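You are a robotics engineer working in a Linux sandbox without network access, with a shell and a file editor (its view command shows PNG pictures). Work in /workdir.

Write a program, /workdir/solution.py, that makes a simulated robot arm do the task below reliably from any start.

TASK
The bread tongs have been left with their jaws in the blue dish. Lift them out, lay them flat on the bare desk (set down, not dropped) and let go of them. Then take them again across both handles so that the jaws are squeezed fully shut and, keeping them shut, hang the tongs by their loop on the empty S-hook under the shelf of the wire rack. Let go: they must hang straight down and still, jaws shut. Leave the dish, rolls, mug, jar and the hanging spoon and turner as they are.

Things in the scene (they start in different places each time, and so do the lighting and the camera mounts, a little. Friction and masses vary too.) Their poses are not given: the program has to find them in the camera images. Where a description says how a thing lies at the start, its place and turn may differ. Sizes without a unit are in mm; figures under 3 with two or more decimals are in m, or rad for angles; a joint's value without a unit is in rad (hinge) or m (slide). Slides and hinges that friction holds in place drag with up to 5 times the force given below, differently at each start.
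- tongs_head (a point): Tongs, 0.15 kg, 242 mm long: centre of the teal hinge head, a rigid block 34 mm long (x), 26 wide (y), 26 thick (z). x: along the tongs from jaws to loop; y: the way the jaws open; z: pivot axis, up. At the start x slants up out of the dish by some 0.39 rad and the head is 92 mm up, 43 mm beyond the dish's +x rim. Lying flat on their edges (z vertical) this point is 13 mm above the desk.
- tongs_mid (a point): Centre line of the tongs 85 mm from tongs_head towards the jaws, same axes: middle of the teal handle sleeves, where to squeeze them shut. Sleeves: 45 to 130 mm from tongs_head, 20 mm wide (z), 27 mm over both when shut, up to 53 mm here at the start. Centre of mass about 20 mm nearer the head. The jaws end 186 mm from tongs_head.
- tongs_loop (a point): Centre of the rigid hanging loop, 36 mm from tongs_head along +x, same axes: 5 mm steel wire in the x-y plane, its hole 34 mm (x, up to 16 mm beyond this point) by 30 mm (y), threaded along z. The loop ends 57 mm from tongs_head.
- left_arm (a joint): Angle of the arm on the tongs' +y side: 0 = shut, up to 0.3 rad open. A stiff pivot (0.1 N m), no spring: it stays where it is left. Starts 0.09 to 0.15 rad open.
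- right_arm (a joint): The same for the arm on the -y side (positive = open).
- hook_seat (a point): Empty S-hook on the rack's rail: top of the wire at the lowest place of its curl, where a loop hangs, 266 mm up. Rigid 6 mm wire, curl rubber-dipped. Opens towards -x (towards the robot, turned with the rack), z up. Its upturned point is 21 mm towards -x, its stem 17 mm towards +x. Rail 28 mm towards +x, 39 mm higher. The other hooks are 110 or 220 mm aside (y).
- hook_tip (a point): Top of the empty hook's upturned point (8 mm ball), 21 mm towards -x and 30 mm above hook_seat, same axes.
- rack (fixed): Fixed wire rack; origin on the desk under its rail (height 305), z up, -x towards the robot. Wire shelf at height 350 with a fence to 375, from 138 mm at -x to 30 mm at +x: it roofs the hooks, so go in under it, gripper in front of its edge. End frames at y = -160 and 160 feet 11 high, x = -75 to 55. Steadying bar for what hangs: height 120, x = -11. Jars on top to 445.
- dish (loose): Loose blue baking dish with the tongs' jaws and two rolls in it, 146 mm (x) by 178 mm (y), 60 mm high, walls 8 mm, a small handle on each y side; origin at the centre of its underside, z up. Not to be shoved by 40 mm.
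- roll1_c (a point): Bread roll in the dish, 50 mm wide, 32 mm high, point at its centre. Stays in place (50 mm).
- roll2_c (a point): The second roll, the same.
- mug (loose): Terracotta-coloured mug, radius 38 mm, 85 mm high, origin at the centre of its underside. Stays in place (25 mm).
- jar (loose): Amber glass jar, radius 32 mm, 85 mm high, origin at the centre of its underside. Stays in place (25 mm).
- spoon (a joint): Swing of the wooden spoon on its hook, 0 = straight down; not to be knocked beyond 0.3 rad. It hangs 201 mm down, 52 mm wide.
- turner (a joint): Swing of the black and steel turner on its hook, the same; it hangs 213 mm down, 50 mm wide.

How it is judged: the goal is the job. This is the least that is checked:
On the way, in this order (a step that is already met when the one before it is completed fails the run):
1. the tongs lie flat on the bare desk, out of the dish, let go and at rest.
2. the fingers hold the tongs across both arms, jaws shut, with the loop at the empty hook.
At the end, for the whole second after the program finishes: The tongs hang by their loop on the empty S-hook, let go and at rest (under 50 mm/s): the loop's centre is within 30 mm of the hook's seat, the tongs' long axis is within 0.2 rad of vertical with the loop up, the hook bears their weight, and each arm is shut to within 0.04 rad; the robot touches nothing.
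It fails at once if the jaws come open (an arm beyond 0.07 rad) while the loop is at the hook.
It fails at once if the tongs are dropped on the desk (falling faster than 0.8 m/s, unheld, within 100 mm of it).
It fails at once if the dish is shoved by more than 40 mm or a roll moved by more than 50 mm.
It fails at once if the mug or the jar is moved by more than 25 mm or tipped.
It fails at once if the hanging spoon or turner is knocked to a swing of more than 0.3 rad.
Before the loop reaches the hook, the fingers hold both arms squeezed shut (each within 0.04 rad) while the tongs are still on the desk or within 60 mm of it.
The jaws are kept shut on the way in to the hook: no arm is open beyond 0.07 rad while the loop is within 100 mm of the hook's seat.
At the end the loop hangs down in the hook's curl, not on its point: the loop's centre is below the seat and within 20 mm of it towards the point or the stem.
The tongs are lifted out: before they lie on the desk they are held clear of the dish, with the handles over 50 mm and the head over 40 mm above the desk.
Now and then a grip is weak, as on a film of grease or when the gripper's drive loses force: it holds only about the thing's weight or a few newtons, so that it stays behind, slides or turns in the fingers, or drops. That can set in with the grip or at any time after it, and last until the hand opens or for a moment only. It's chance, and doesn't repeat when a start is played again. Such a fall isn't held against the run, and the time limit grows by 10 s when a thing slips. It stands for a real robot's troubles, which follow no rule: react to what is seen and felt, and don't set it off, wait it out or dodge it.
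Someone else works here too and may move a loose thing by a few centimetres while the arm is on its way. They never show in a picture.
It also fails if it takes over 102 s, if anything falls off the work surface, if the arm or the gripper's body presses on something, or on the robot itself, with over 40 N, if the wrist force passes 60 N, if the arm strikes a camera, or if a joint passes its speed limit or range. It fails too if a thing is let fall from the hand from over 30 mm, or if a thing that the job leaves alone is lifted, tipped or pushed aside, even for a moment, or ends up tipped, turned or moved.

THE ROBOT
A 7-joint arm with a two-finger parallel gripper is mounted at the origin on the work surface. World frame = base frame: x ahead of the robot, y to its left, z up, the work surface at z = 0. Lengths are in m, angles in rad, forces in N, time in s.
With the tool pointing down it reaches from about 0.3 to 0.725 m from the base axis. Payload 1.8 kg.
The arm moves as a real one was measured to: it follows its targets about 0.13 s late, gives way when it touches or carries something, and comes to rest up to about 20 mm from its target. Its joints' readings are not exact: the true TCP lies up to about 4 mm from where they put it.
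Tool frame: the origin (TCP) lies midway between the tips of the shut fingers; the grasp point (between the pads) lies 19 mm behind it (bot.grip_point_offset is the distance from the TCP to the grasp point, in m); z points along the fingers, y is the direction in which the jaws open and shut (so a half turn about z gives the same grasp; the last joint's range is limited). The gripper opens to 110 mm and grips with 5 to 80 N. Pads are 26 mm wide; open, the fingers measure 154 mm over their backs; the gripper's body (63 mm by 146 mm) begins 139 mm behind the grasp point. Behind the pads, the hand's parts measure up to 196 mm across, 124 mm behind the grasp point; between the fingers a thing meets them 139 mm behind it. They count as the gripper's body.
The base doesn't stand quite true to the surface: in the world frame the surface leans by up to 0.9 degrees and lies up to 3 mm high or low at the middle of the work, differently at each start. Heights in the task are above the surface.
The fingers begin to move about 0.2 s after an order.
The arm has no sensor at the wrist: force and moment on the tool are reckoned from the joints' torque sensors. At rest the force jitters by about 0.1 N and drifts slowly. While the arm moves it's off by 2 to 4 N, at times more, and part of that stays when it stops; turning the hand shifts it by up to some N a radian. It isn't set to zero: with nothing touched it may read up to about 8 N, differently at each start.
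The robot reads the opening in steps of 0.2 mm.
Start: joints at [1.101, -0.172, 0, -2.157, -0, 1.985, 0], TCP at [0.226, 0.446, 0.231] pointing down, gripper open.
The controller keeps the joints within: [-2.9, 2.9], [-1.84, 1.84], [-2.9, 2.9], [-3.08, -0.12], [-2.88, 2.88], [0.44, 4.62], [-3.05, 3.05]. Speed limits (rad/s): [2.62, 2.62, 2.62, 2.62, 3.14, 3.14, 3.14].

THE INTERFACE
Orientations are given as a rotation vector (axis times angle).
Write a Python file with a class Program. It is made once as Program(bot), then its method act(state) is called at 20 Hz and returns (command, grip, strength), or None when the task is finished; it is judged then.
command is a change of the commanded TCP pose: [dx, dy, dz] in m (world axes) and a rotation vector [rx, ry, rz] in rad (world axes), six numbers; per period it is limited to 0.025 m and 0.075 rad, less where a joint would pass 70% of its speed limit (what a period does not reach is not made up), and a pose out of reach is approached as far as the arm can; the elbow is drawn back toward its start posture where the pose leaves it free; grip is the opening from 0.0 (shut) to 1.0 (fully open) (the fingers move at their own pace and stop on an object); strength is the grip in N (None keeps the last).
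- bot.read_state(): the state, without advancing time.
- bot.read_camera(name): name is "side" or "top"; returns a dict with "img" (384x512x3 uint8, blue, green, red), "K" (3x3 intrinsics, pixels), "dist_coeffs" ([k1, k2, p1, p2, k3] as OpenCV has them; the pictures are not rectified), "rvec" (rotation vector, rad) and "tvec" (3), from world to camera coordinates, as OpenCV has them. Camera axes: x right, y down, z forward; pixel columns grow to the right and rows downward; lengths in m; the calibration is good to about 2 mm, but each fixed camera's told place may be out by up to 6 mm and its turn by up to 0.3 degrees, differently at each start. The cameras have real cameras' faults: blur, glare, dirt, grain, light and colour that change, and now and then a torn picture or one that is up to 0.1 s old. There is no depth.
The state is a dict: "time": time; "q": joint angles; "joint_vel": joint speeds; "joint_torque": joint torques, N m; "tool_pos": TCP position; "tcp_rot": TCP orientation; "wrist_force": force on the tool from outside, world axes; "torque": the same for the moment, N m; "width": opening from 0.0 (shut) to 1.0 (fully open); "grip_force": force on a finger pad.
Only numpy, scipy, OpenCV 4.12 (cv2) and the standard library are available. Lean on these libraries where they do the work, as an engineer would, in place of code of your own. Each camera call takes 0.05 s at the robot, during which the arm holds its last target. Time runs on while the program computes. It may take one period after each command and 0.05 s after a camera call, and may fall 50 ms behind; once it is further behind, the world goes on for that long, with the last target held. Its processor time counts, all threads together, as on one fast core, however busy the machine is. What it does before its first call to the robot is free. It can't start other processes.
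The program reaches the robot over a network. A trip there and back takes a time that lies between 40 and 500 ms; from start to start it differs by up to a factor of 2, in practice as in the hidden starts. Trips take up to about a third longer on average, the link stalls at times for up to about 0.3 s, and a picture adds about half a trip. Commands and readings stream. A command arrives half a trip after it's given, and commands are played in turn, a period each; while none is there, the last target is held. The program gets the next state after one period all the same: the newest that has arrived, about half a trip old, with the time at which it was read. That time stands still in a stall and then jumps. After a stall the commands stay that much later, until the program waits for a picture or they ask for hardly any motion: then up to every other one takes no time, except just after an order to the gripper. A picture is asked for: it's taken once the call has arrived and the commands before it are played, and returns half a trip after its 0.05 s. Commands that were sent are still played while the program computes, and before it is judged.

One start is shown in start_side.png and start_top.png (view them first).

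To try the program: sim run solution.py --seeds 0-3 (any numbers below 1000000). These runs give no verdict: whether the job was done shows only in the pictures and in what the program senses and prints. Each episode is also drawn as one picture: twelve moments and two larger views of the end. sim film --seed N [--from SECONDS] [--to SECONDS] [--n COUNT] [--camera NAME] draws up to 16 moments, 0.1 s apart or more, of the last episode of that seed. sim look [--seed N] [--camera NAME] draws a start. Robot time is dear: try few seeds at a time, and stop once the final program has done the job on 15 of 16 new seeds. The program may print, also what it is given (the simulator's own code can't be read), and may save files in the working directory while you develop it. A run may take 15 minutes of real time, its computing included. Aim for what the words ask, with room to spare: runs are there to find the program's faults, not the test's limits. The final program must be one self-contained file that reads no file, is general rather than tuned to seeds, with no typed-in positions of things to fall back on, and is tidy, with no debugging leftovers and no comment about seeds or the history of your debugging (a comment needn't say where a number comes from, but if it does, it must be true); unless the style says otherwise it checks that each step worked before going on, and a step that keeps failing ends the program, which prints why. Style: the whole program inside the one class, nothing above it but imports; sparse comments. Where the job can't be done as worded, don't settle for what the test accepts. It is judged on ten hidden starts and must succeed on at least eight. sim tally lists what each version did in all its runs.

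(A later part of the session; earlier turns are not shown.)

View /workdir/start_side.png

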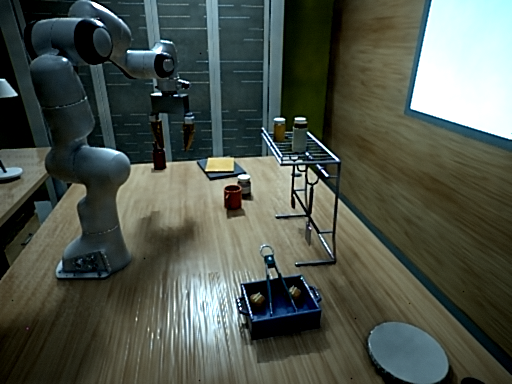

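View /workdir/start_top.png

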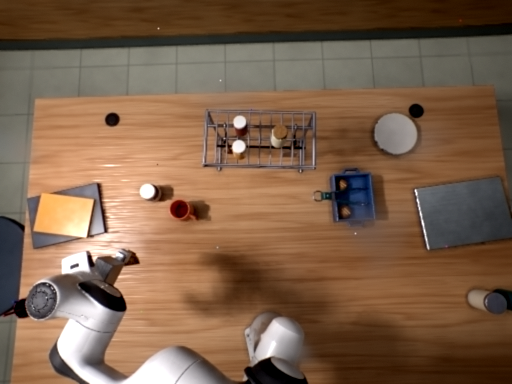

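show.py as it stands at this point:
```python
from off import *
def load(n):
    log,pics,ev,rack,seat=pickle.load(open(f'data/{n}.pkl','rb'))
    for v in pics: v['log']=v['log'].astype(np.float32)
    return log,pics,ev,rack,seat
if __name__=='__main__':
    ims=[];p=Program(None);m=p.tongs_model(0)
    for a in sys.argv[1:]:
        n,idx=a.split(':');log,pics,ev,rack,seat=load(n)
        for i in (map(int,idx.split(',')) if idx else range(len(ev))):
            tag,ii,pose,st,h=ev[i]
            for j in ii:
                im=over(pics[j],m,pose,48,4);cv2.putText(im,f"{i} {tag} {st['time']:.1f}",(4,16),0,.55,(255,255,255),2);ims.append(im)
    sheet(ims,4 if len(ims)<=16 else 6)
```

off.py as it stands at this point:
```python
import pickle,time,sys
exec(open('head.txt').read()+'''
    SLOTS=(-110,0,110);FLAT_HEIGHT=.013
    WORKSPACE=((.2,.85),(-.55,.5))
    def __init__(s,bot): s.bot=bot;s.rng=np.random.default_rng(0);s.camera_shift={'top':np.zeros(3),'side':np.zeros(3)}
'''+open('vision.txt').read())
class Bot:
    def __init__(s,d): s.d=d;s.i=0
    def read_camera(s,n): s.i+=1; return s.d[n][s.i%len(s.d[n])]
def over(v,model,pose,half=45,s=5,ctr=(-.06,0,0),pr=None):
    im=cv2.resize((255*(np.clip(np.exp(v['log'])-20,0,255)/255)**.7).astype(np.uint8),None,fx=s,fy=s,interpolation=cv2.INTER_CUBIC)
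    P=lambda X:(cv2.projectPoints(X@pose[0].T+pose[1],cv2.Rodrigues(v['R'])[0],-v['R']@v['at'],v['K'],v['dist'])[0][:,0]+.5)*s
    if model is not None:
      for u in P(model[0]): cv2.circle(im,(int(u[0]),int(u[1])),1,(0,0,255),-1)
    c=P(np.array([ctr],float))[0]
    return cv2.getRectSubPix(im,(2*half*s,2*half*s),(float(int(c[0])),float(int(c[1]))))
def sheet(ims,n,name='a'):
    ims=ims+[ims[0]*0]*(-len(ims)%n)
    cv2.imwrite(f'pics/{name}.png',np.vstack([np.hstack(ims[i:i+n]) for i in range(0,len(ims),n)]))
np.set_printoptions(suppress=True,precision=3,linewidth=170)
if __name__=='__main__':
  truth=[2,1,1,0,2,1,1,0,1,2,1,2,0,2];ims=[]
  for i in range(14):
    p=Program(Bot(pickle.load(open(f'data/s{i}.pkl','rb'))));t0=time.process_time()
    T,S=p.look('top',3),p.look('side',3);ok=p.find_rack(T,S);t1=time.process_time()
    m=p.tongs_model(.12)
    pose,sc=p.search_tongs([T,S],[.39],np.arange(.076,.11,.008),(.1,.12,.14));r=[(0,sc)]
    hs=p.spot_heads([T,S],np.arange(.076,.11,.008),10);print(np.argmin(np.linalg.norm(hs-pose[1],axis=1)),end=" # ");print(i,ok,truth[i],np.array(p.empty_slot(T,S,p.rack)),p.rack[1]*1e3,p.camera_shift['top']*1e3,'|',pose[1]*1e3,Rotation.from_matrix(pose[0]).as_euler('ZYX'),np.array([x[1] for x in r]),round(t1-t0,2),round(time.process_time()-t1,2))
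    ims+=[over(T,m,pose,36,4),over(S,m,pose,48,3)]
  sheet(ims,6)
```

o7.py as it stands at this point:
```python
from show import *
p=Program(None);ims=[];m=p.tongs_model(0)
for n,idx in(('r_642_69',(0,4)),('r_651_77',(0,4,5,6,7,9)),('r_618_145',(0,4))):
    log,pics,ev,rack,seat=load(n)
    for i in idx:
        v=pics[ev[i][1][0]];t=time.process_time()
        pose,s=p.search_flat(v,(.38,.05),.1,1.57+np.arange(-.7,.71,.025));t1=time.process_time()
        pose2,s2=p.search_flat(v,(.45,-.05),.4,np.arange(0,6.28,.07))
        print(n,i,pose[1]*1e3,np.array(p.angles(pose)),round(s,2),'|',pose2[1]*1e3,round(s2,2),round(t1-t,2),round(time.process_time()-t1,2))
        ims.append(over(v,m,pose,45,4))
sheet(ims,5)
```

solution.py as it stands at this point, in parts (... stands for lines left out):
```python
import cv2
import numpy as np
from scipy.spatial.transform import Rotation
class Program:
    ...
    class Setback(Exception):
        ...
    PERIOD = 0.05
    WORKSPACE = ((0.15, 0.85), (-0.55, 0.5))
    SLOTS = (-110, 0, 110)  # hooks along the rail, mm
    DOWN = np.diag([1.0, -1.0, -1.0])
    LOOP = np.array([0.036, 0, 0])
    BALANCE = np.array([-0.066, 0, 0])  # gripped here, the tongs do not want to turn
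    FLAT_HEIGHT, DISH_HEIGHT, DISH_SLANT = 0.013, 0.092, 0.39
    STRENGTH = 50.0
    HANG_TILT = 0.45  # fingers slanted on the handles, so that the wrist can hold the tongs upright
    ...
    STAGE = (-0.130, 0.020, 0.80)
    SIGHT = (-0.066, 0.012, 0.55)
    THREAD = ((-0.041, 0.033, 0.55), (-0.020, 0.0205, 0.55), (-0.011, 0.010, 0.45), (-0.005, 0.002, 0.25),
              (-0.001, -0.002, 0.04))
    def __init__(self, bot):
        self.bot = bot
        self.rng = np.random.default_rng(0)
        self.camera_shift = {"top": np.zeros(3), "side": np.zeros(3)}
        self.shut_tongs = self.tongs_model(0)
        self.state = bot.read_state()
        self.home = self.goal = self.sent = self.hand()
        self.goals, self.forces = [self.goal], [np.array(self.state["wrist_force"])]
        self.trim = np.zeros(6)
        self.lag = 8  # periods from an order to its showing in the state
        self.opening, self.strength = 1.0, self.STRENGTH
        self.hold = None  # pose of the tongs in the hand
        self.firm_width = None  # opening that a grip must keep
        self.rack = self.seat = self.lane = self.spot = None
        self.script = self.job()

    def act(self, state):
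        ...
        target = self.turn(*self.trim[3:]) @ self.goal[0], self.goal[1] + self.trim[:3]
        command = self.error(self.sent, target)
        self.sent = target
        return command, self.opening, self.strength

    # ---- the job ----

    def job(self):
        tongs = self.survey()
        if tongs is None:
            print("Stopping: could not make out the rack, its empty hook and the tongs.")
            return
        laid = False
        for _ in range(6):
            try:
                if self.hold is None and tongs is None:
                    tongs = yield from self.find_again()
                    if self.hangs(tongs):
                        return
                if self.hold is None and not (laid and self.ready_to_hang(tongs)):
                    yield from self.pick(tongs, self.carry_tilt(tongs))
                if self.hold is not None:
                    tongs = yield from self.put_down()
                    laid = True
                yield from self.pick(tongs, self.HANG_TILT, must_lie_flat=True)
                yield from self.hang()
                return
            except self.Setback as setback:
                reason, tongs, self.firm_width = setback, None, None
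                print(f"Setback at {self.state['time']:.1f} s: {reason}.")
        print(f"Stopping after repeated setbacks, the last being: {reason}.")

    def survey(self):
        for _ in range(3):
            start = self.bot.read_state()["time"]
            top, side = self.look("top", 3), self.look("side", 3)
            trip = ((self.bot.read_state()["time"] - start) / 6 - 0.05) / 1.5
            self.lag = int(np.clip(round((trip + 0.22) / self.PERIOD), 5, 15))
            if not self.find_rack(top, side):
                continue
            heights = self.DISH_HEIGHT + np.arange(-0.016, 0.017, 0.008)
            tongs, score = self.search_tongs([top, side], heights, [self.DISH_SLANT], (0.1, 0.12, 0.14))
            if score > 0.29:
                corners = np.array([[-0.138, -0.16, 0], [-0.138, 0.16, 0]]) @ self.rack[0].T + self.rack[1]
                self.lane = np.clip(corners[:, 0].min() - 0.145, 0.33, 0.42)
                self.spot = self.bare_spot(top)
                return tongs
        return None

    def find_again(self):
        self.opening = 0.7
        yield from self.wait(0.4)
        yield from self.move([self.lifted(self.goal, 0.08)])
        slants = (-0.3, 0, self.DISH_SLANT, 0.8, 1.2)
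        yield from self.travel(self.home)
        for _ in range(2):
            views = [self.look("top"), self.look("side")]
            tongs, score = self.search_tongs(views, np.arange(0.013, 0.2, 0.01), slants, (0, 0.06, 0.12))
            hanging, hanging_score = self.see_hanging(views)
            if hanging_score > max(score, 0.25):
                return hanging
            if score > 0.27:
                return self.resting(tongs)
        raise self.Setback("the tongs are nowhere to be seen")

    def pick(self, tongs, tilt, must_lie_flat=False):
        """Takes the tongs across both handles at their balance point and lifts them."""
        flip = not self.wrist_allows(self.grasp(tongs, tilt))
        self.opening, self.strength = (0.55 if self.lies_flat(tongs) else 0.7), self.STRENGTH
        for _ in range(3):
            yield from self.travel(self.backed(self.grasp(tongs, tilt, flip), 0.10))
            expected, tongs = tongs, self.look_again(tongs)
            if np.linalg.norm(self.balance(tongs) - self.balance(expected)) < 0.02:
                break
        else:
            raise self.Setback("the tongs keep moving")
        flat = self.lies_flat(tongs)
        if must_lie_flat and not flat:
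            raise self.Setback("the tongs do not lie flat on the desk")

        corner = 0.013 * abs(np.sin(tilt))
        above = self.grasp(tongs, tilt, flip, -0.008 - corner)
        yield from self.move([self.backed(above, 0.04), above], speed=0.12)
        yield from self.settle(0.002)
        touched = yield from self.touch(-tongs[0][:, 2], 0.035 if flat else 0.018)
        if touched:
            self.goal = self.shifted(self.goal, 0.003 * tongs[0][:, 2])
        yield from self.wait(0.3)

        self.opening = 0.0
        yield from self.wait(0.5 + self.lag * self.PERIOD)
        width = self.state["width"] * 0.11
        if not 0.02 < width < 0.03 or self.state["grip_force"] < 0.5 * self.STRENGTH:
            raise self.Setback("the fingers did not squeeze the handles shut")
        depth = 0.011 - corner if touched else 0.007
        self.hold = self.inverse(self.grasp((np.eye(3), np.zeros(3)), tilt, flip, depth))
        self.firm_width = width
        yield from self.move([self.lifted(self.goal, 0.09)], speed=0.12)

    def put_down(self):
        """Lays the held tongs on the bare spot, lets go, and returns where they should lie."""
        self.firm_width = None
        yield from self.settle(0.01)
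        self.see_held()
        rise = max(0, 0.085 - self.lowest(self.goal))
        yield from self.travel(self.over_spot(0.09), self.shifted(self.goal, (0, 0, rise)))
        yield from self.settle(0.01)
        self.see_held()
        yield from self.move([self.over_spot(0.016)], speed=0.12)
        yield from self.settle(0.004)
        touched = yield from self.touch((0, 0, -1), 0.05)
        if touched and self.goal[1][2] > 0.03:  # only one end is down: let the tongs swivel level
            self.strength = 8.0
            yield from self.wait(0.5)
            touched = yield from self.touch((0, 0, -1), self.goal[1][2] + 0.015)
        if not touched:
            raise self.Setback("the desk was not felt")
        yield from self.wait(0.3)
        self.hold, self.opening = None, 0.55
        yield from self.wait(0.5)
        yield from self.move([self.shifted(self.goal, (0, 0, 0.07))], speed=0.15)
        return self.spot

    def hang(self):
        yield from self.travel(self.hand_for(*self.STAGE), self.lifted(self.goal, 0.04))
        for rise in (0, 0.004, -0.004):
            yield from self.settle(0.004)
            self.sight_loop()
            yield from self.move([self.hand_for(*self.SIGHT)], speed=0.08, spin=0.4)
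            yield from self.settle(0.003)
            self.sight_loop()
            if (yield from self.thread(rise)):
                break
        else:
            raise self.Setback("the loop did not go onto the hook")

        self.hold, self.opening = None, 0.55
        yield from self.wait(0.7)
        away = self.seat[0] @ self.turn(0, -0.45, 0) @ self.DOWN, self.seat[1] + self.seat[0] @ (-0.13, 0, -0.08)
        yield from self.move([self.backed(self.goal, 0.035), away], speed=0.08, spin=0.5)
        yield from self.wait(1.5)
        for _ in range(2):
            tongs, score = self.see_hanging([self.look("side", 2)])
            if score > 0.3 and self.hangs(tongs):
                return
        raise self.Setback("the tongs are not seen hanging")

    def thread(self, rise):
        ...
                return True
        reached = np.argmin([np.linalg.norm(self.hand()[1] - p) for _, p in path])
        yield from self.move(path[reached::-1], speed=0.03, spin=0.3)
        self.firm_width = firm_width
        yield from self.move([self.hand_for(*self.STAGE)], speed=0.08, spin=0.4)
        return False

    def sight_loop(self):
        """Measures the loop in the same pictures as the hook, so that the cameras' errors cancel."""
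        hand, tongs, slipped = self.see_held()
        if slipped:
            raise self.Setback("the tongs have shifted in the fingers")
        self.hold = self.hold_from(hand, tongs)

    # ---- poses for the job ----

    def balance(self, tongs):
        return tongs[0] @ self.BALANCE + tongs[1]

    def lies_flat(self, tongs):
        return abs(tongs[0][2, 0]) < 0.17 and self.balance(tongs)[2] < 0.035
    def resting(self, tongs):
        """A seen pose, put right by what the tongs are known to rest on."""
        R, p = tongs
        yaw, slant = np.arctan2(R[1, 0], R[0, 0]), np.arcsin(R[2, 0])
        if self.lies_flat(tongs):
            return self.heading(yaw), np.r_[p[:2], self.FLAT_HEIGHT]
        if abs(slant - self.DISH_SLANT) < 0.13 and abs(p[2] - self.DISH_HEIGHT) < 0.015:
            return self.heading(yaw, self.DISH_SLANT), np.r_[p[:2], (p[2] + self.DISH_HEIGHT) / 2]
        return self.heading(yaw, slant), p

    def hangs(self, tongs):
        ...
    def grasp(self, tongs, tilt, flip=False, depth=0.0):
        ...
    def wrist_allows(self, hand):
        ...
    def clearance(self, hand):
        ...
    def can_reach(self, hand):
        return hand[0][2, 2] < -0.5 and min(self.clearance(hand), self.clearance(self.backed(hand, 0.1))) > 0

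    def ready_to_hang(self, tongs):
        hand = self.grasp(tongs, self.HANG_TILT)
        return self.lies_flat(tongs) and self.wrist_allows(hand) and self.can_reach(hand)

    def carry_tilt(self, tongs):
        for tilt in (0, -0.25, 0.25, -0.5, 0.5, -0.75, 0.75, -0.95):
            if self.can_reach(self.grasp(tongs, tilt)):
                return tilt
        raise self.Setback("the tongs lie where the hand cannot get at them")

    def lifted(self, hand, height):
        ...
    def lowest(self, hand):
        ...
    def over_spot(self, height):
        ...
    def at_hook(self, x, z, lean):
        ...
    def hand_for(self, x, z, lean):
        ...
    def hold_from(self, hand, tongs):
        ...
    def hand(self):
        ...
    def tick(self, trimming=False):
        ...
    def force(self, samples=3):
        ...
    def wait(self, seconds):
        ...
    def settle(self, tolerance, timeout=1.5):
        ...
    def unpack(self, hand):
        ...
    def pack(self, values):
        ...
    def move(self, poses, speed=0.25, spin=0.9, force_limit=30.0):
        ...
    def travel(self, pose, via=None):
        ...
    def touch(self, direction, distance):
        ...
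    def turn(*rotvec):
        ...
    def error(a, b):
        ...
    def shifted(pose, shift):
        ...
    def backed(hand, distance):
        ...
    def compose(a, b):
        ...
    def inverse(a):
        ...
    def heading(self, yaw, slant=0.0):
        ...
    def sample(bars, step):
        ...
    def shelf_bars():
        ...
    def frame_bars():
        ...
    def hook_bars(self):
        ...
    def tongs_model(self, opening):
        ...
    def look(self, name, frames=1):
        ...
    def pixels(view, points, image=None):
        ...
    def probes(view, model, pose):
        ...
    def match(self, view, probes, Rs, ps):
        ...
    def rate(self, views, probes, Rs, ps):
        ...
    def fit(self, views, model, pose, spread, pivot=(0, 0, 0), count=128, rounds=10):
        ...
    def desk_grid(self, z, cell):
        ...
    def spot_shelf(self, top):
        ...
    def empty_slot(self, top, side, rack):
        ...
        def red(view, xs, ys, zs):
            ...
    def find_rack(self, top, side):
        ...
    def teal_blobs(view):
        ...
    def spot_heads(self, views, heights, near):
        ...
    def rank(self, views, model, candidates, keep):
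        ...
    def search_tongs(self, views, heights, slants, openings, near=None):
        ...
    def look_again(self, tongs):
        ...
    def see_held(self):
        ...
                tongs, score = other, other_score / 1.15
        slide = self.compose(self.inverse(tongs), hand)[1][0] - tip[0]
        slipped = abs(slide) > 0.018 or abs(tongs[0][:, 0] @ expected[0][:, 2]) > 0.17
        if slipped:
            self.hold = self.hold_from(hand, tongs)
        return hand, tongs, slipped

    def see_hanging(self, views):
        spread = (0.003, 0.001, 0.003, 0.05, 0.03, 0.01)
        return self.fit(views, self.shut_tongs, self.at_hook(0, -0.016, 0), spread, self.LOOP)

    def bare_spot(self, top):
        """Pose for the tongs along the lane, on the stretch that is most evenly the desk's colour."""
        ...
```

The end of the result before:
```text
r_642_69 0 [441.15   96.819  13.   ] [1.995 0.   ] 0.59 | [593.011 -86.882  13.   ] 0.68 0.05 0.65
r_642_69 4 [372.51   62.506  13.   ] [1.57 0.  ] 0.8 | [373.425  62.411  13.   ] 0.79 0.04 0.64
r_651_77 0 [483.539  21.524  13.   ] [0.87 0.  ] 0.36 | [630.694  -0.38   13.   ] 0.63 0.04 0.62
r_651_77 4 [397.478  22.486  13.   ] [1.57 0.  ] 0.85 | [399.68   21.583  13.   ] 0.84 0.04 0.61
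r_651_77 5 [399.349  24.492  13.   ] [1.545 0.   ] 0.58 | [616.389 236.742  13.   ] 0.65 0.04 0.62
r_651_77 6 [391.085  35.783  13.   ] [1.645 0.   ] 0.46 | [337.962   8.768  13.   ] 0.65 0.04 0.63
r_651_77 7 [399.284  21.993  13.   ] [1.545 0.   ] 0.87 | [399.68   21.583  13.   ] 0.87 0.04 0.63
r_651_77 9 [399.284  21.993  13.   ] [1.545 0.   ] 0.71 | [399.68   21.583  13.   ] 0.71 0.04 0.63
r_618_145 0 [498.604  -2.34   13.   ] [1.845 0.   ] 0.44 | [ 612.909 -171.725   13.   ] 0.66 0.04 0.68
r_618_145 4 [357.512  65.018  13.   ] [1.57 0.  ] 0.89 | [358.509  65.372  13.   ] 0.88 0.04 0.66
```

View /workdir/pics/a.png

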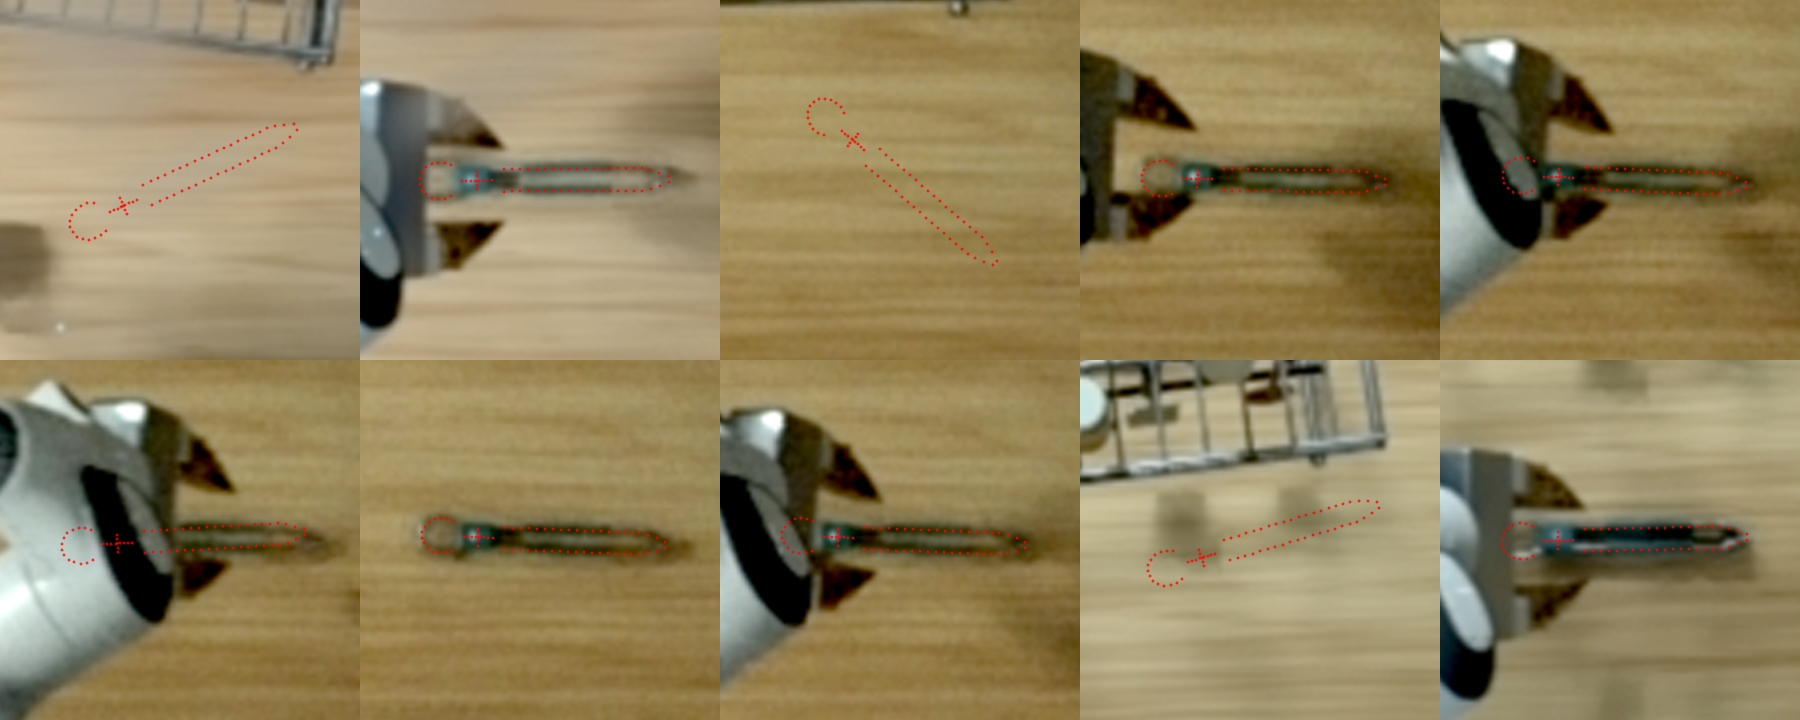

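```bash
cd /workdir; python3 - <<'E'
s=open('vision.txt').read()
s=s.replace('''        image = top["log"][..., 1] - 1.25 * top["log"][..., 2]
''','''        pattern -= pattern.mean()
        change = top["log"] - self.first_top["log"]
        image = change[..., 1] - 1.25 * change[..., 2]
''')
s=s.replace('''            scores = cv2.matchTemplate(self.pixels(top, points, image), pattern, cv2.TM_CCOEFF_NORMED)
''','''            patch = self.pixels(top, points, image)
            contrast = cv2.matchTemplate(patch, pattern, cv2.TM_CCORR) / np.sum(pattern ** 2)
            scores = cv2.matchTemplate(patch, pattern, cv2.TM_CCOEFF_NORMED) * np.clip(contrast / 0.25, 0, 1)
''').replace("as seen from above.","seen from above against the first picture.")
open('vision.txt','w').write(s)

s=open('main.txt').read()
a=s.index("    def job(self)");b=s.index("    def hang(self)")
s=s[:a]+'''    def job(self):
        if not self.survey():
            print("Stopping: could not make out the rack, its empty hook and the tongs.")
            return
        laid = False
        for _ in range(6):
            try:
                lost = self.hold is None and self.tongs is None
                if lost:
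                    self.tongs = yield from self.find_again()
                    if self.hangs(self.tongs):
                        return
                if self.hold is None and not (laid and self.ready_to_hang(self.tongs)):
                    yield from self.pick(self.carry_tilt(), just_seen=lost)
                if self.hold is not None:
                    yield from self.put_down()
                    laid, lost = True, False
                yield from self.pick(self.HANG_TILT, just_seen=lost)
                yield from self.hang()
                return
            except self.Setback as setback:
                reason, self.firm_width = setback, None
                print(f"Setback at {self.state['time']:.1f} s: {reason}.")
        print(f"Stopping after repeated setbacks, the last being: {reason}.")

    def survey(self):
        for _ in range(3):
            start = self.bot.read_state()["time"]
            top, side = self.look("top", 3), self.look("side", 3)
            trip = ((self.bot.read_state()["time"] - start) / 6 - 0.05) / 1.5
            self.lag = int(np.clip(round((trip + 0.22) / self.PERIOD), 5, 15))
            if not self.find_rack(top, side):
                continue
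            heights = self.DISH_HEIGHT + np.arange(-0.016, 0.017, 0.008)
            tongs, score = self.search_tongs([top, side], heights, [self.DISH_SLANT], (0.1, 0.12, 0.14))
            if score > 0.29:
                corners = np.array([[-0.138, -0.16, 0], [-0.138, 0.16, 0]]) @ self.rack[0].T + self.rack[1]
                self.lane = np.clip(corners[:, 0].min() - 0.145, 0.33, 0.42)
                self.first_top, self.spot, self.tongs = top, self.bare_spot(top), self.resting(tongs)
                return True
        return False

    def find_again(self):
        """Takes the arm out of the cameras' way and looks everywhere."""
        yield from self.release(0.55)
        yield from self.travel(self.home, self.lifted(self.goal, np.clip(0.2 - self.goal[1][2], 0, 0.1)))
        middle = np.mean(self.WORKSPACE, axis=1)
        for _ in range(2):
            top, side = self.look("top"), self.look("side")
            flat, flat_score = self.search_flat(top, middle, 0.45, np.arange(0, 2 * np.pi, 0.1))
            flat, flat_score = self.search_flat(top, flat[1], 0.02, self.angles(flat)[0] + np.arange(-0.1, 0.1, 0.02))
            if flat_score > 0.7:
                return flat
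            hanging, score = self.see_hanging(side)
            if score > 0.45:
                return hanging
            slants = (-0.3, 0, self.DISH_SLANT, 0.8, 1.2)
            tongs, score = self.search_tongs([top, side], np.arange(0.013, 0.24, 0.01), slants, (0, 0.06, 0.12))
            if score > 0.3 and not self.lies_flat(tongs):
                return self.resting(tongs)
            if flat_score > 0.5:
                return flat
        raise self.Setback("the tongs are nowhere to be seen")

    def release(self, opening):
        was_shut, self.hold, self.opening = self.opening == 0, None, opening
        if was_shut:
            yield from self.wait(0.6)

    def pick(self, tilt, just_seen):
        """Takes the tongs across both handles at their balance point and lifts them."""
        tongs, self.tongs = self.tongs, None
        flat, flip = self.lies_flat(tongs), not self.wrist_allows(self.grasp(tongs, tilt))
        self.strength = self.STRENGTH
        yield from self.release(0.55 if flat else 0.7)
        hover = self.backed(self.grasp(tongs, tilt, flip), 0.10)
        if flat and not just_seen:  # keep the hand from hiding the head
            hover = self.shifted(hover, 0.04 * tongs[0][:, 0])
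        yield from self.travel(hover)
        if not just_seen:
            yield from self.wait(0.15)
            tongs = self.look_again(tongs)

        corner = 0.013 * abs(np.sin(tilt))
        above = self.grasp(tongs, tilt, flip, -0.008 - corner)
        yield from self.move([self.backed(above, 0.05), above], speed=0.13)
        yield from self.settle(0.002)
        touched = yield from self.touch(-tongs[0][:, 2], 0.035 if flat else 0.018)
        if touched:
            self.goal = self.shifted(self.goal, 0.003 * tongs[0][:, 2])
            yield from self.wait(0.3)

        self.opening, self.tongs = 0.0, tongs
        yield from self.wait(0.4 + self.lag * self.PERIOD)
        width, gripped_at = self.state["width"] * 0.11, self.goal
        if not 0.02 < width < 0.03 or self.state["grip_force"] < 0.5 * self.STRENGTH:
            raise self.Setback("the fingers did not squeeze the handles shut")
        depth = 0.011 - corner if touched else 0.007
        self.hold = self.inverse(self.grasp((np.eye(3), np.zeros(3)), tilt, flip, depth))
        self.firm_width = width
        try:
            yield from self.move([self.lifted(self.goal, 0.11)], speed=0.12)
        except self.Setback:
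            self.firm_width = None
            if self.hold is not None:
                yield from self.move([self.shifted(gripped_at, (0, 0, 0.003))], speed=0.1)
                yield from self.release(self.opening or 0.55)
            raise
        self.tongs = None

    def put_down(self):
        """Lowers the held tongs onto the bare spot until the desk is felt, and lets go."""
        self.firm_width = None
        rise = max(0, 0.1 - self.lowest(self.goal))
        yield from self.travel(self.over_spot(0.1), self.shifted(self.goal, (0, 0, rise)))
        if (yield from self.move([self.over_spot(0.018)], speed=0.08, force_limit=7.0)):
            yield from self.settle(0.004)
            touched = yield from self.touch((0, 0, -1), self.goal[1][2] + 0.025)
        else:
            touched = False
        if not touched or self.goal[1][2] > 0.025:  # only one end is down: let the tongs swivel level
            self.strength = 8.0
            yield from self.wait(0.6)
            if not (yield from self.touch((0, 0, -1), self.goal[1][2] + 0.025)):
                raise self.Setback("the desk was not felt")
        yield from self.wait(0.3)
        yield from self.release(0.55)
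        self.tongs = self.spot
        yield from self.move([self.shifted(self.goal, (0, 0, 0.05))], speed=0.15)

'''+s[b:]
s=s.replace('''            self.sight_loop()
            yield from self.move([self.hand_for(*self.SIGHT)''','''            self.sight_loop(0.025)
            yield from self.move([self.hand_for(*self.SIGHT)''').replace("            self.sight_loop()\n","            self.sight_loop(0.009)\n")
s=s.replace('''        self.hold, self.opening = None, 0.55
        yield from self.wait(0.7)
''','''        yield from self.release(0.55)
''').replace('self.see_hanging([self.look("side", 2)])','self.see_hanging(self.look("side", 2))').replace("score > 0.3 and self.hangs","score > 0.4 and self.hangs")
s=s.replace("self.lifted(self.goal, 0.04))","self.lifted(self.goal, 0.02))")
a=s.index("    def sight_loop");b=s.index("    # ---- poses for")
s=s[:a]+'''    def sight_loop(self, tolerance):
        """Measures the loop with the cameras that measured the hook, so that their errors cancel."""
        hand, tongs, score = self.see_held()
        if score < 0.2:
            raise self.Setback("the tongs are not seen in the hand")
        before, self.hold = self.hold, self.hold_from(hand, tongs)
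        change = self.error(*(self.shifted(hold, hold[0] @ self.BALANCE) for hold in (before, self.hold)))
        if np.linalg.norm(change[:3]) > tolerance or np.linalg.norm(change[3:]) > 0.13:
            raise self.Setback("the tongs have shifted in the fingers")

'''+s[b:]
s=s.replace('''        R, p = tongs
        yaw, slant = np.arctan2(R[1, 0], R[0, 0]), np.arcsin(R[2, 0])
        if self.lies_flat(tongs):
            return self.heading(yaw), np.r_[p[:2], self.FLAT_HEIGHT]
''','''        (yaw, slant), p = self.angles(tongs), tongs[1]
''').replace("A seen pose, put right by what the tongs are known to rest on.","A seen pose, put right by what is known of how the tongs rest in the dish.")
s=s.replace('''    def carry_tilt(self, tongs):
''','''    def carry_tilt(self):
''').replace("if self.can_reach(self.grasp(tongs, tilt)):","if self.can_reach(self.grasp(self.tongs, tilt)):")
s=s.replace("        self.hold = None  # pose of the tongs in the hand\n","        self.tongs = None  # where the tongs are thought to lie\n        self.hold = None  # pose of the tongs in the hand\n").replace("self.lane = self.spot = None","self.lane = self.spot = self.first_top = None")
s=s.replace("self.release(self.opening or 0.55)","self.release(0.55)")
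open('main.txt','w').write(s)
s=open('vision.txt').read()
s=s.replace("def see_hanging(self, views):","def see_hanging(self, side):").replace("self.fit(views, self.shut_tongs, self.at_hook","self.fit([side], self.shut_tongs, self.at_hook")
open('vision.txt','w').write(s)
s=open('wrap.txt').read()
s=s.replace("'SLIP' if r[2] else ''","'%.2f'%r[2]").replace("s.E('hang',r[0],len(v))","s.E('hang',r[0],1)").replace("if k.get('force_limit',30)>=30:","if k.get('spin')!=.2:")
s+='''    def search_flat(s,*a):
        r=super().search_flat(*a);s.P('flat',r[0][1]*1e3,'%.2f'%s.angles(r[0])[0],'%.2f'%r[1]);s.ev.append(('flat',[max(i for i,v in enumerate(s.pics) if v['name']=='top')],r[0],s.state,None));return r
'''
open('wrap.txt','w').write(s)
E
sed -i 's/^    for i in idx:/    p.first_top=pics[0]\n    for i in idx[1:]:/' o7.py; OMP_NUM_THREADS=1 python3 o7.py
cat > tr.py <<'E'
from show import *
log,pics,ev,rack,seat=load(sys.argv[1]);t0,t1,k=map(float,sys.argv[2:5])
for i,(tag,st,g,tr) in enumerate(log):
    if t0<st['time']<t1 and i%k==0:
        g=log[max(i-7,0)][2];e=Program.error(g,(Program.turn(*st['tcp_rot']),st['tool_pos']))*1e3
        print(f"{tag:6s}{st['time']:5.1f}",(st['tool_pos']*1e3).round(0),'e',e[:3].round(1),e[3:].round(),'F',st['wrist_force'].round(1),'q',st['q'][[0,1,2,3,5]].round(2),round(st['width']*110,1),round(st['grip_force']))
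E
python3 tr.py r_618_145 39 54 6
cat head.txt main.txt vision.txt > solution.py; cat solution.py wrap.txt > dev.py; sim run dev.py --seeds 0,2,3
```

```text
r_642_69 4 [372.51   62.506  13.   ] [1.57 0.  ] 0.78 | [373.425  62.411  13.   ] 0.77 0.06 0.91
r_651_77 4 [397.478  22.486  13.   ] [1.57 0.  ] 0.84 | [399.68   21.583  13.   ] 0.84 0.05 0.85
r_651_77 5 [399.349  24.492  13.   ] [1.545 0.   ] 0.57 | [398.137  22.614  13.   ] 0.64 0.06 0.85
r_651_77 6 [391.085  35.783  13.   ] [1.645 0.   ] 0.45 | [337.962   8.768  13.   ] 0.66 0.05 0.85
r_651_77 7 [399.284  21.993  13.   ] [1.545 0.   ] 0.87 | [399.68   21.583  13.   ] 0.87 0.06 0.84
r_651_77 9 [399.22   19.494  13.   ] [1.545 0.   ] 0.71 | [399.68   21.583  13.   ] 0.71 0.06 0.82
r_618_145 4 [357.512  65.018  13.   ] [1.57 0.  ] 0.89 | [358.509  65.372  13.   ] 0.88 0.05 0.83
       39.2 [509. 132. 177.] e [-0.4 -0.  -0.3] [-0.  1. -0.] F [-3.3 -2.1 -3. ] q [ 0.08 -0.43  0.21 -2.85  3.02] 24.2 50
       39.5 [509. 132. 177.] e [-0.3  0.1 -0.1] [-0.  0. -0.] F [-3.7 -2.  -3.1] q [ 0.08 -0.43  0.21 -2.85  3.02] 24.2 50
       39.8 [514. 134. 182.] e [1.7 1.6 2.1] [  3. -10.   1.] F [-4.1 -2.  -4.4] q [ 0.08 -0.42  0.21 -2.84  3.02] 24.2 50
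       40.1 [523. 138. 190.] e [2.4 2.8 2.1] [  4. -15.   0.] F [-4.6 -2.7 -3.2] q [ 0.08 -0.41  0.21 -2.8   2.99] 24.2 50
       40.4 [532. 137. 196.] e [2.3 0.  0.9] [  4. -11.  -8.] F [-4.8 -1.4 -3.4] q [ 0.08 -0.39  0.2  -2.76  2.95] 24.2 50
       40.7 [534. 136. 196.] e [ 2.3 -2.2 -0.7] [  4.  -6. -13.] F [-3.6 -1.6 -2.6] q [ 0.08 -0.38  0.2  -2.74  2.94] 24.2 50
       41.0 [533. 136. 196.] e [ 1.1 -1.5 -1.6] [  4.  -1. -11.] F [-3.  -1.7 -3.1] q [ 0.09 -0.38  0.19 -2.74  2.94] 24.2 50
       41.3 [533. 138. 196.] e [ 0.7 -0.1 -1.3] [ 4.  1. -7.] F [-3.4 -1.6 -2.5] q [ 0.1  -0.38  0.18 -2.74  2.93] 24.2 50
thread 41.6 [532. 138. 196.] e [ 0.6  0.4 -1.1] [ 3.  1. -5.] F [-4.1 -1.4 -2.4] q [ 0.1  -0.38  0.17 -2.74  2.93] 24.2 50
thread 41.9 [533. 138. 196.] e [ 0.6  0.3 -0.8] [ 2.  1. -3.] F [-4.4 -2.2 -2.5] q [ 0.11 -0.38  0.17 -2.74  2.93] 24.2 50
thread 42.2 [534. 138. 196.] e [-1.8 -0.1  0.9] [-2.  1.  1.] F [-4.4 -2.3 -2.2] q [ 0.11 -0.38  0.17 -2.74  2.93] 24.2 50
thread 42.5 [537. 139. 191.] e [-4.   0.5  0. ] [-6. 10.  7.] F [-4.3 -1.5 -3.2] q [ 0.11 -0.35  0.17 -2.72  2.93] 24.2 50
thread 42.8 [543. 141. 187.] e [-4.2  2.  -0.7] [-8. 14. 14.] F [-5.4 -3.5 -4. ] q [ 0.11 -0.33  0.17 -2.7   2.94] 24.2 50
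thread 43.1 [551. 140. 184.] e [-1.2 -0.1 -0.1] [-7.  4. 13.] F [-4.7 -2.4 -2.9] q [ 0.09 -0.3   0.17 -2.7   2.97] 24.2 50
thread 43.4 [561. 139. 182.] e [ 3.2 -1.8  1.1] [-6. -1.  5.] F [-3.9 -2.6 -3.3] q [ 0.04 -0.27  0.2  -2.7   3.03] 24.2 50
thread 43.7 [568. 141. 179.] e [ 5.6 -0.2  2. ] [-6. -2.  1.] F [-3.8 -2.9 -4.2] q [-0.04 -0.24  0.27 -2.7   3.09] 24.2 50
thread 44.0 [573. 142. 174.] e [5.1 0.3 1.6] [-5. -3. -2.] F [-4.9 -2.7 -2.1] q [-0.17 -0.22  0.39 -2.7   3.16] 24.2 50
thread 44.3 [577. 143. 170.] e [3.8 0.9 1.4] [-2. -6. -2.] F [-4.2 -1.9 -4.2] q [-0.39 -0.22  0.6  -2.72  3.24] 24.2 50
thread 44.6 [581. 147. 164.] e [ 1.8  3.4 -1.4] [7. 1. 2.] F [-3.9 -3.6 -5.1] q [-0.65 -0.22  0.86 -2.74  3.35] 24.2 50
thread 44.9 [585. 150. 161.] e [ 0.2  5.7 -2.1] [21.  7. -2.] F [-4.4 -3.6 -3.3] q [-0.85 -0.22  1.08 -2.76  3.44] 24.2 50
thread 45.2 [590. 149. 159.] e [-0.7  4.4 -0.9] [17.  6.  0.] F [-4.8 -2.5 -3.5] q [-1.04 -0.22  1.3  -2.78  3.53] 24.2 50
thread 45.5 [596. 150. 158.] e [-1.3  5.   0.6] [20.  6.  8.] F [-3.8 -2.  -4.5] q [-1.26 -0.22  1.53 -2.78  3.63] 24.2 50
thread 45.8 [603. 146. 161.] e [ 0.2 -0.3  5.5] [ 8. -2. 10.] F [-4.1 -3.4 -4.4] q [-1.44 -0.27  1.71 -2.79  3.73] 24.2 50
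thread 46.1 [609. 142. 160.] e [-1.1 -4.3  5.7] [-3. -6. -8.] F [-5.6 -1.6 -4.8] q [-1.55 -0.38  1.81 -2.79  3.84] 24.2 50
thread 46.4 [611. 140. 154.] e [-5.2 -6.8  0.6] [-13.  -3. -16.] F [-4.3 -3.1 -3.6] q [-1.61 -0.52  1.89 -2.78  3.94] 24.2 50
thread 46.7 [618. 142. 151.] e [-4.1 -6.4 -1.3] [-17.   2. -14.] F [-4.8 -2.2 -4.6] q [-1.66 -0.64  1.93 -2.76  4.03] 24.2 50
       47.0 [624. 144. 148.] e [-1.  -4.4 -3.8] [-20.   5. -11.] F [-4.5 -2.8 -4.4] q [-1.67 -0.71  1.94 -2.74  4.06] 24.2 50
       47.3 [625. 149. 147.] e [ 0.1  0.4 -4.8] [-10.   4.  -3.] F [-4.8 -2.3 -5.3] q [-1.67 -0.74  1.94 -2.73  4.08] 24.2 50
       47.6 [626. 148. 149.] e [ 1.1 -0.4 -2.5] [-3.  1. -2.] F [-4.7 -3.  -4.3] q [-1.67 -0.75  1.92 -2.73  4.09] 24.2 50
touch  47.9 [627. 147. 151.] e [ 1.6 -1.5 -1.3] [ 0. -0. -2.] F [-3.8 -2.3 -4. ] q [-1.67 -0.76  1.91 -2.73  4.09] 24.2 50
touch  48.2 [627. 146. 149.] e [ 1.5 -2.   0.3] [ 1. -2. -2.] F [-3.2 -2.4 -3.5] q [-1.67 -0.77  1.91 -2.73  4.1 ] 24.2 50
touch  48.5 [627. 145. 147.] e [ 1.8 -3.1  2.3] [-2. -4. -4.] F [-3.4 -2.  -3.8] q [-1.67 -0.8   1.91 -2.73  4.11] 24.2 50
touch  48.8 [627. 146. 144.] e [ 1.3 -2.4  2.9] [-4. -4. -3.] F [-3.9 -1.5 -4.2] q [-1.67 -0.82  1.92 -2.72  4.12] 24.2 50
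touch  49.1 [627. 147. 143.] e [ 1.9 -1.4  6.2] [-2. -9. -0.] F [-4.3 -3.5 -1.5] q [-1.67 -0.84  1.92 -2.72  4.13] 24.2 50
       49.4 [627. 147. 142.] e [ 2.1 -1.4 10.2] [ -0. -15.   4.] F [-5.7 -3.6 -0.2] q [-1.68 -0.86  1.92 -2.72  4.14] 24.2 50
       49.7 [627. 147. 143.] e [ 2.1 -1.5  0.2] [ -1. -14.   6.] F [-5.6 -2.9 -2.8] q [-1.68 -0.86  1.92 -2.72  4.15] 24.2 50
       50.0 [629. 147. 144.] e [ 3.3 -1.3  1.9] [ -1. -17.   6.] F [-5.2 -2.3 -3. ] q [-1.68 -0.86  1.91 -2.71  4.15] 54.7 0
       50.3 [631. 148. 147.] e [ 5.3 -0.7  4.5] [ -0. -21.   7.] F [-4.8 -2.6 -2.3] q [-1.68 -0.86  1.91 -2.71  4.15] 60.5 0
       50.6 [631. 148. 147.] e [ 5.3 -0.7  4.6] [ -0. -21.   7.] F [-4.9 -2.6 -1.9] q [-1.68 -0.86  1.91 -2.71  4.15] 60.5 0
       50.9 [628. 149. 154.] e [9.8 1.9 7.2] [ -6. -29.  13.] F [-3.2 -1.8 -3.4] q [-1.65 -0.86  1.88 -2.72  4.15] 60.5 0
       51.2 [608. 146. 163.] e [11.4  0.9  5.8] [-30. -22.  12.] F [-5.9 -2.6 -4.6] q [-1.54 -0.83  1.78 -2.79  4.11] 60.5 0
       51.5 [592. 139. 184.] e [17.6 -3.4 20.7] [-37. -40. -14.] F [-3.6 -2.  -4. ] q [-1.29 -0.68  1.48 -2.83  3.86] 60.5 0
       51.8 [561. 137. 195.] e [ 9.9 -2.9 25.4] [-31. -42.  -2.] F [-4.3 -2.  -1.5] q [-0.85 -0.49  0.97 -2.83  3.54] 60.5 0
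       52.1 [540. 136. 192.] e [12.  -0.3 17.6] [  9. -89.  -2.] F [-4.2 -3.8 -1.9] q [-0.33 -0.38  0.43 -2.81  3.31] 60.5 0
       52.4 [531. 136. 188.] e [26.4  2.1  7.2] [  21. -136.   -7.] F [-3.5 -2.2 -1.4] q [ 0.2  -0.36 -0.05 -2.79  3.09] 60.5 0
       52.7 [520. 141. 184.] e [30.9  9.5 -0.1] [  22. -153.    3.] F [-3.8 -1.7 -1.2] q [ 0.39 -0.39 -0.18 -2.77  2.95] 60.5 0
       53.0 [519. 140. 185.] e [30.4  7.8  1.1] [  21. -150.    3.] F [-4.3 -2.  -1.4] q [ 0.39 -0.4  -0.18 -2.77  2.94] 60.5 0
       53.3 [518. 143. 186.] e [29.7 11.3  1.5] [  25. -148.    6.] F [-3.9 -1.7 -1.5] q [ 0.39 -0.4  -0.17 -2.77  2.94] 60.5 0
       53.6 [518. 143. 186.] e [29.7 10.7  1.7] [  23. -146.    5.] F [-4.4 -1.5 -1.5] q [ 0.37 -0.4  -0.15 -2.77  2.94] 60.5 0
       53.9 [518. 142. 186.] e [29.4 10.3  1.3] [  22. -144.    4.] F [-5.  -2.3 -1.4] q [ 0.36 -0.4  -0.13 -2.78  2.94] 60.5 0
seed 0: ran (56.58 s, 2.11 s of it while the program computed)
  peaks (forces smoothed over 0.04 s; joint_speed as a share of its limit): {'wrist_N': 8.96, 'joint_speed': 0.7}
  printed:
      0.0 search [ 392.808 -242.65    87.533] [ 1.488 -0.389] 0.44
      0.0 seat [0.643 0.07  0.266] yaw -0.14 lag 8 spot [0.368 0.066 0.013]
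      7.1 search [ 392.842 -242.668   86.844] [ 1.485 -0.383] 0.47
     12.3 touch False after 13.4 z 59.9 
     20.1 touch True after 14.7 z 10.4 
     23.0 flat [372.563  66.     13.   ] 1.57 0.85
     28.3 touch True after 23.0 z 4.4 
     35.1 held dloop [3.2 0.8 1.7] rot [-0.053  0.016  0.001] 0.29
     38.9 held dloop [-2.9 -5.   1.8] rot [-0.018 -0.025 -0.016] 0.34
     47.0 thread True at ball y,c [2.3 5. ] max|y| 3.5 maxF 3.5
     49.8 touch True after 10.6 z 140.6 [ -0.4  -0.5 -15.2]
     54.4 hanging [  1.6  -1.5 -19.8] 0.68 tilt 0.025
     54.4 END q [-0.8  -0.9  -1.37 -2.83 -2.54  1.75 -2.61] [ 1.1   0.3   0.56 -1.94  0.49  3.08  2.77] file r_642_69
seed 2: ran (58.56 s, 1.99 s of it while the program computed)
  peaks (forces smoothed over 0.04 s; joint_speed as a share of its limit): {'wrist_N': 5.53, 'joint_speed': 0.71}
  printed:
      0.0 search [ 396.841 -328.496   84.744] [ 1.492 -0.389] 0.47
      0.0 seat [0.652 0.078 0.266] yaw 0.04 lag 8 spot [0.391 0.066 0.013]
      7.2 search [ 396.716 -328.229   85.237] [ 1.502 -0.39 ] 0.42
     12.3 touch False after 18.5 z 54.8 
     20.9 touch True after 19.8 z 6.3 
     23.7 flat [398.808  61.     13.   ] 1.57 0.89
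     29.2 touch True after 26.2 z 1.2 
     35.5 held dloop [ 4.  -1.8 10.6] rot [-0.018 -0.012 -0.034] 0.41
     39.2 held dloop [ 0.6 -0.7 -1.2] rot [-0.008  0.027 -0.002] 0.46
     48.8 thread True at ball y,c [-2.4  6.2] max|y| 3.6 maxF 2.3
     51.9 touch True after 1.7 z 140.5 [ -2.2  -1.  -10. ]
     56.5 hanging [  1.5   0.7 -16.7] 0.63 tilt 0.018
     56.5 END q [-1.9  -0.91 -1.35 -2.82 -1.13  1.62 -2.72] [ 1.1   0.52  1.99 -1.62  0.57  4.2   1.14] file r_651_77
seed 3: stopped at 102.01 s: out of time (102.01 s, 3.06 s of it while the program computed)
  peaks (forces smoothed over 0.04 s; joint_speed as a share of its limit): {'wrist_N': 7.46, 'joint_speed': 0.67}
  printed:
      0.0 search [ 496.922 -265.5     89.444] [ 1.437 -0.384] 0.44
      0.0 seat [ 0.602 -0.072  0.266] yaw 0.02 lag 7 spot [0.346 0.036 0.013]
      6.9 search [ 496.988 -265.886   89.971] [ 1.429 -0.384] 0.40
     11.7 touch False after 18.2 z 57.9 
     20.0 touch True after 19.6 z 5.1 
     22.8 flat [348.679  33.5    13.   ] 1.57 0.87
     28.5 touch True after 30.4 z -2.9 
     34.5 held dloop [ 4.5 -5.9 10.5] rot [ 0.004 -0.027  0.005] 0.43
     38.0 held dloop [-0.4 -0.6  1. ] rot [ 0.005 -0.009  0.011] 0.48
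     47.0 thread True at ball y,c [-3.2  5.9] max|y| 4.3 maxF 2.7
     51.2 touch False after 18.4 z 132.1 [ -3.8   1.1 -16.3]
     59.1 held dloop [-1.1 -0.5  1.2] rot [-0.005 -0.016 -0.011] 0.43
     62.7 held dloop [ 0.7 -0.2  0.3] rot [-0.011 -0.001  0.006] 0.46
     71.1 thread True at ball y,c [-1.6  9.9] max|y| 4.5 maxF 4.4
     75.2 touch False after 21.6 z 131.9 [ -4.7   1.2 -15.8]
     83.3 held dloop [-1.   0.1  3. ] rot [ 0.02  -0.015 -0.012] 0.42
     86.8 held dloop [ 0.7 -0.6 -2.5] rot [-0.022  0.011  0.006] 0.44
     95.3 thread True at ball y,c [-1.4  2.2] max|y| 5.2 maxF 2.1
     99.4 touch True after 11.5 z 131.8 [ -3.4   0.2 -16.3]
seed 0 drawn, picture: /workdir/pics/film_21_0.png
seed 2 drawn, picture: /workdir/pics/film_21_2.png
seed 3 drawn, picture: /workdir/pics/film_21_3.png
3 run
```

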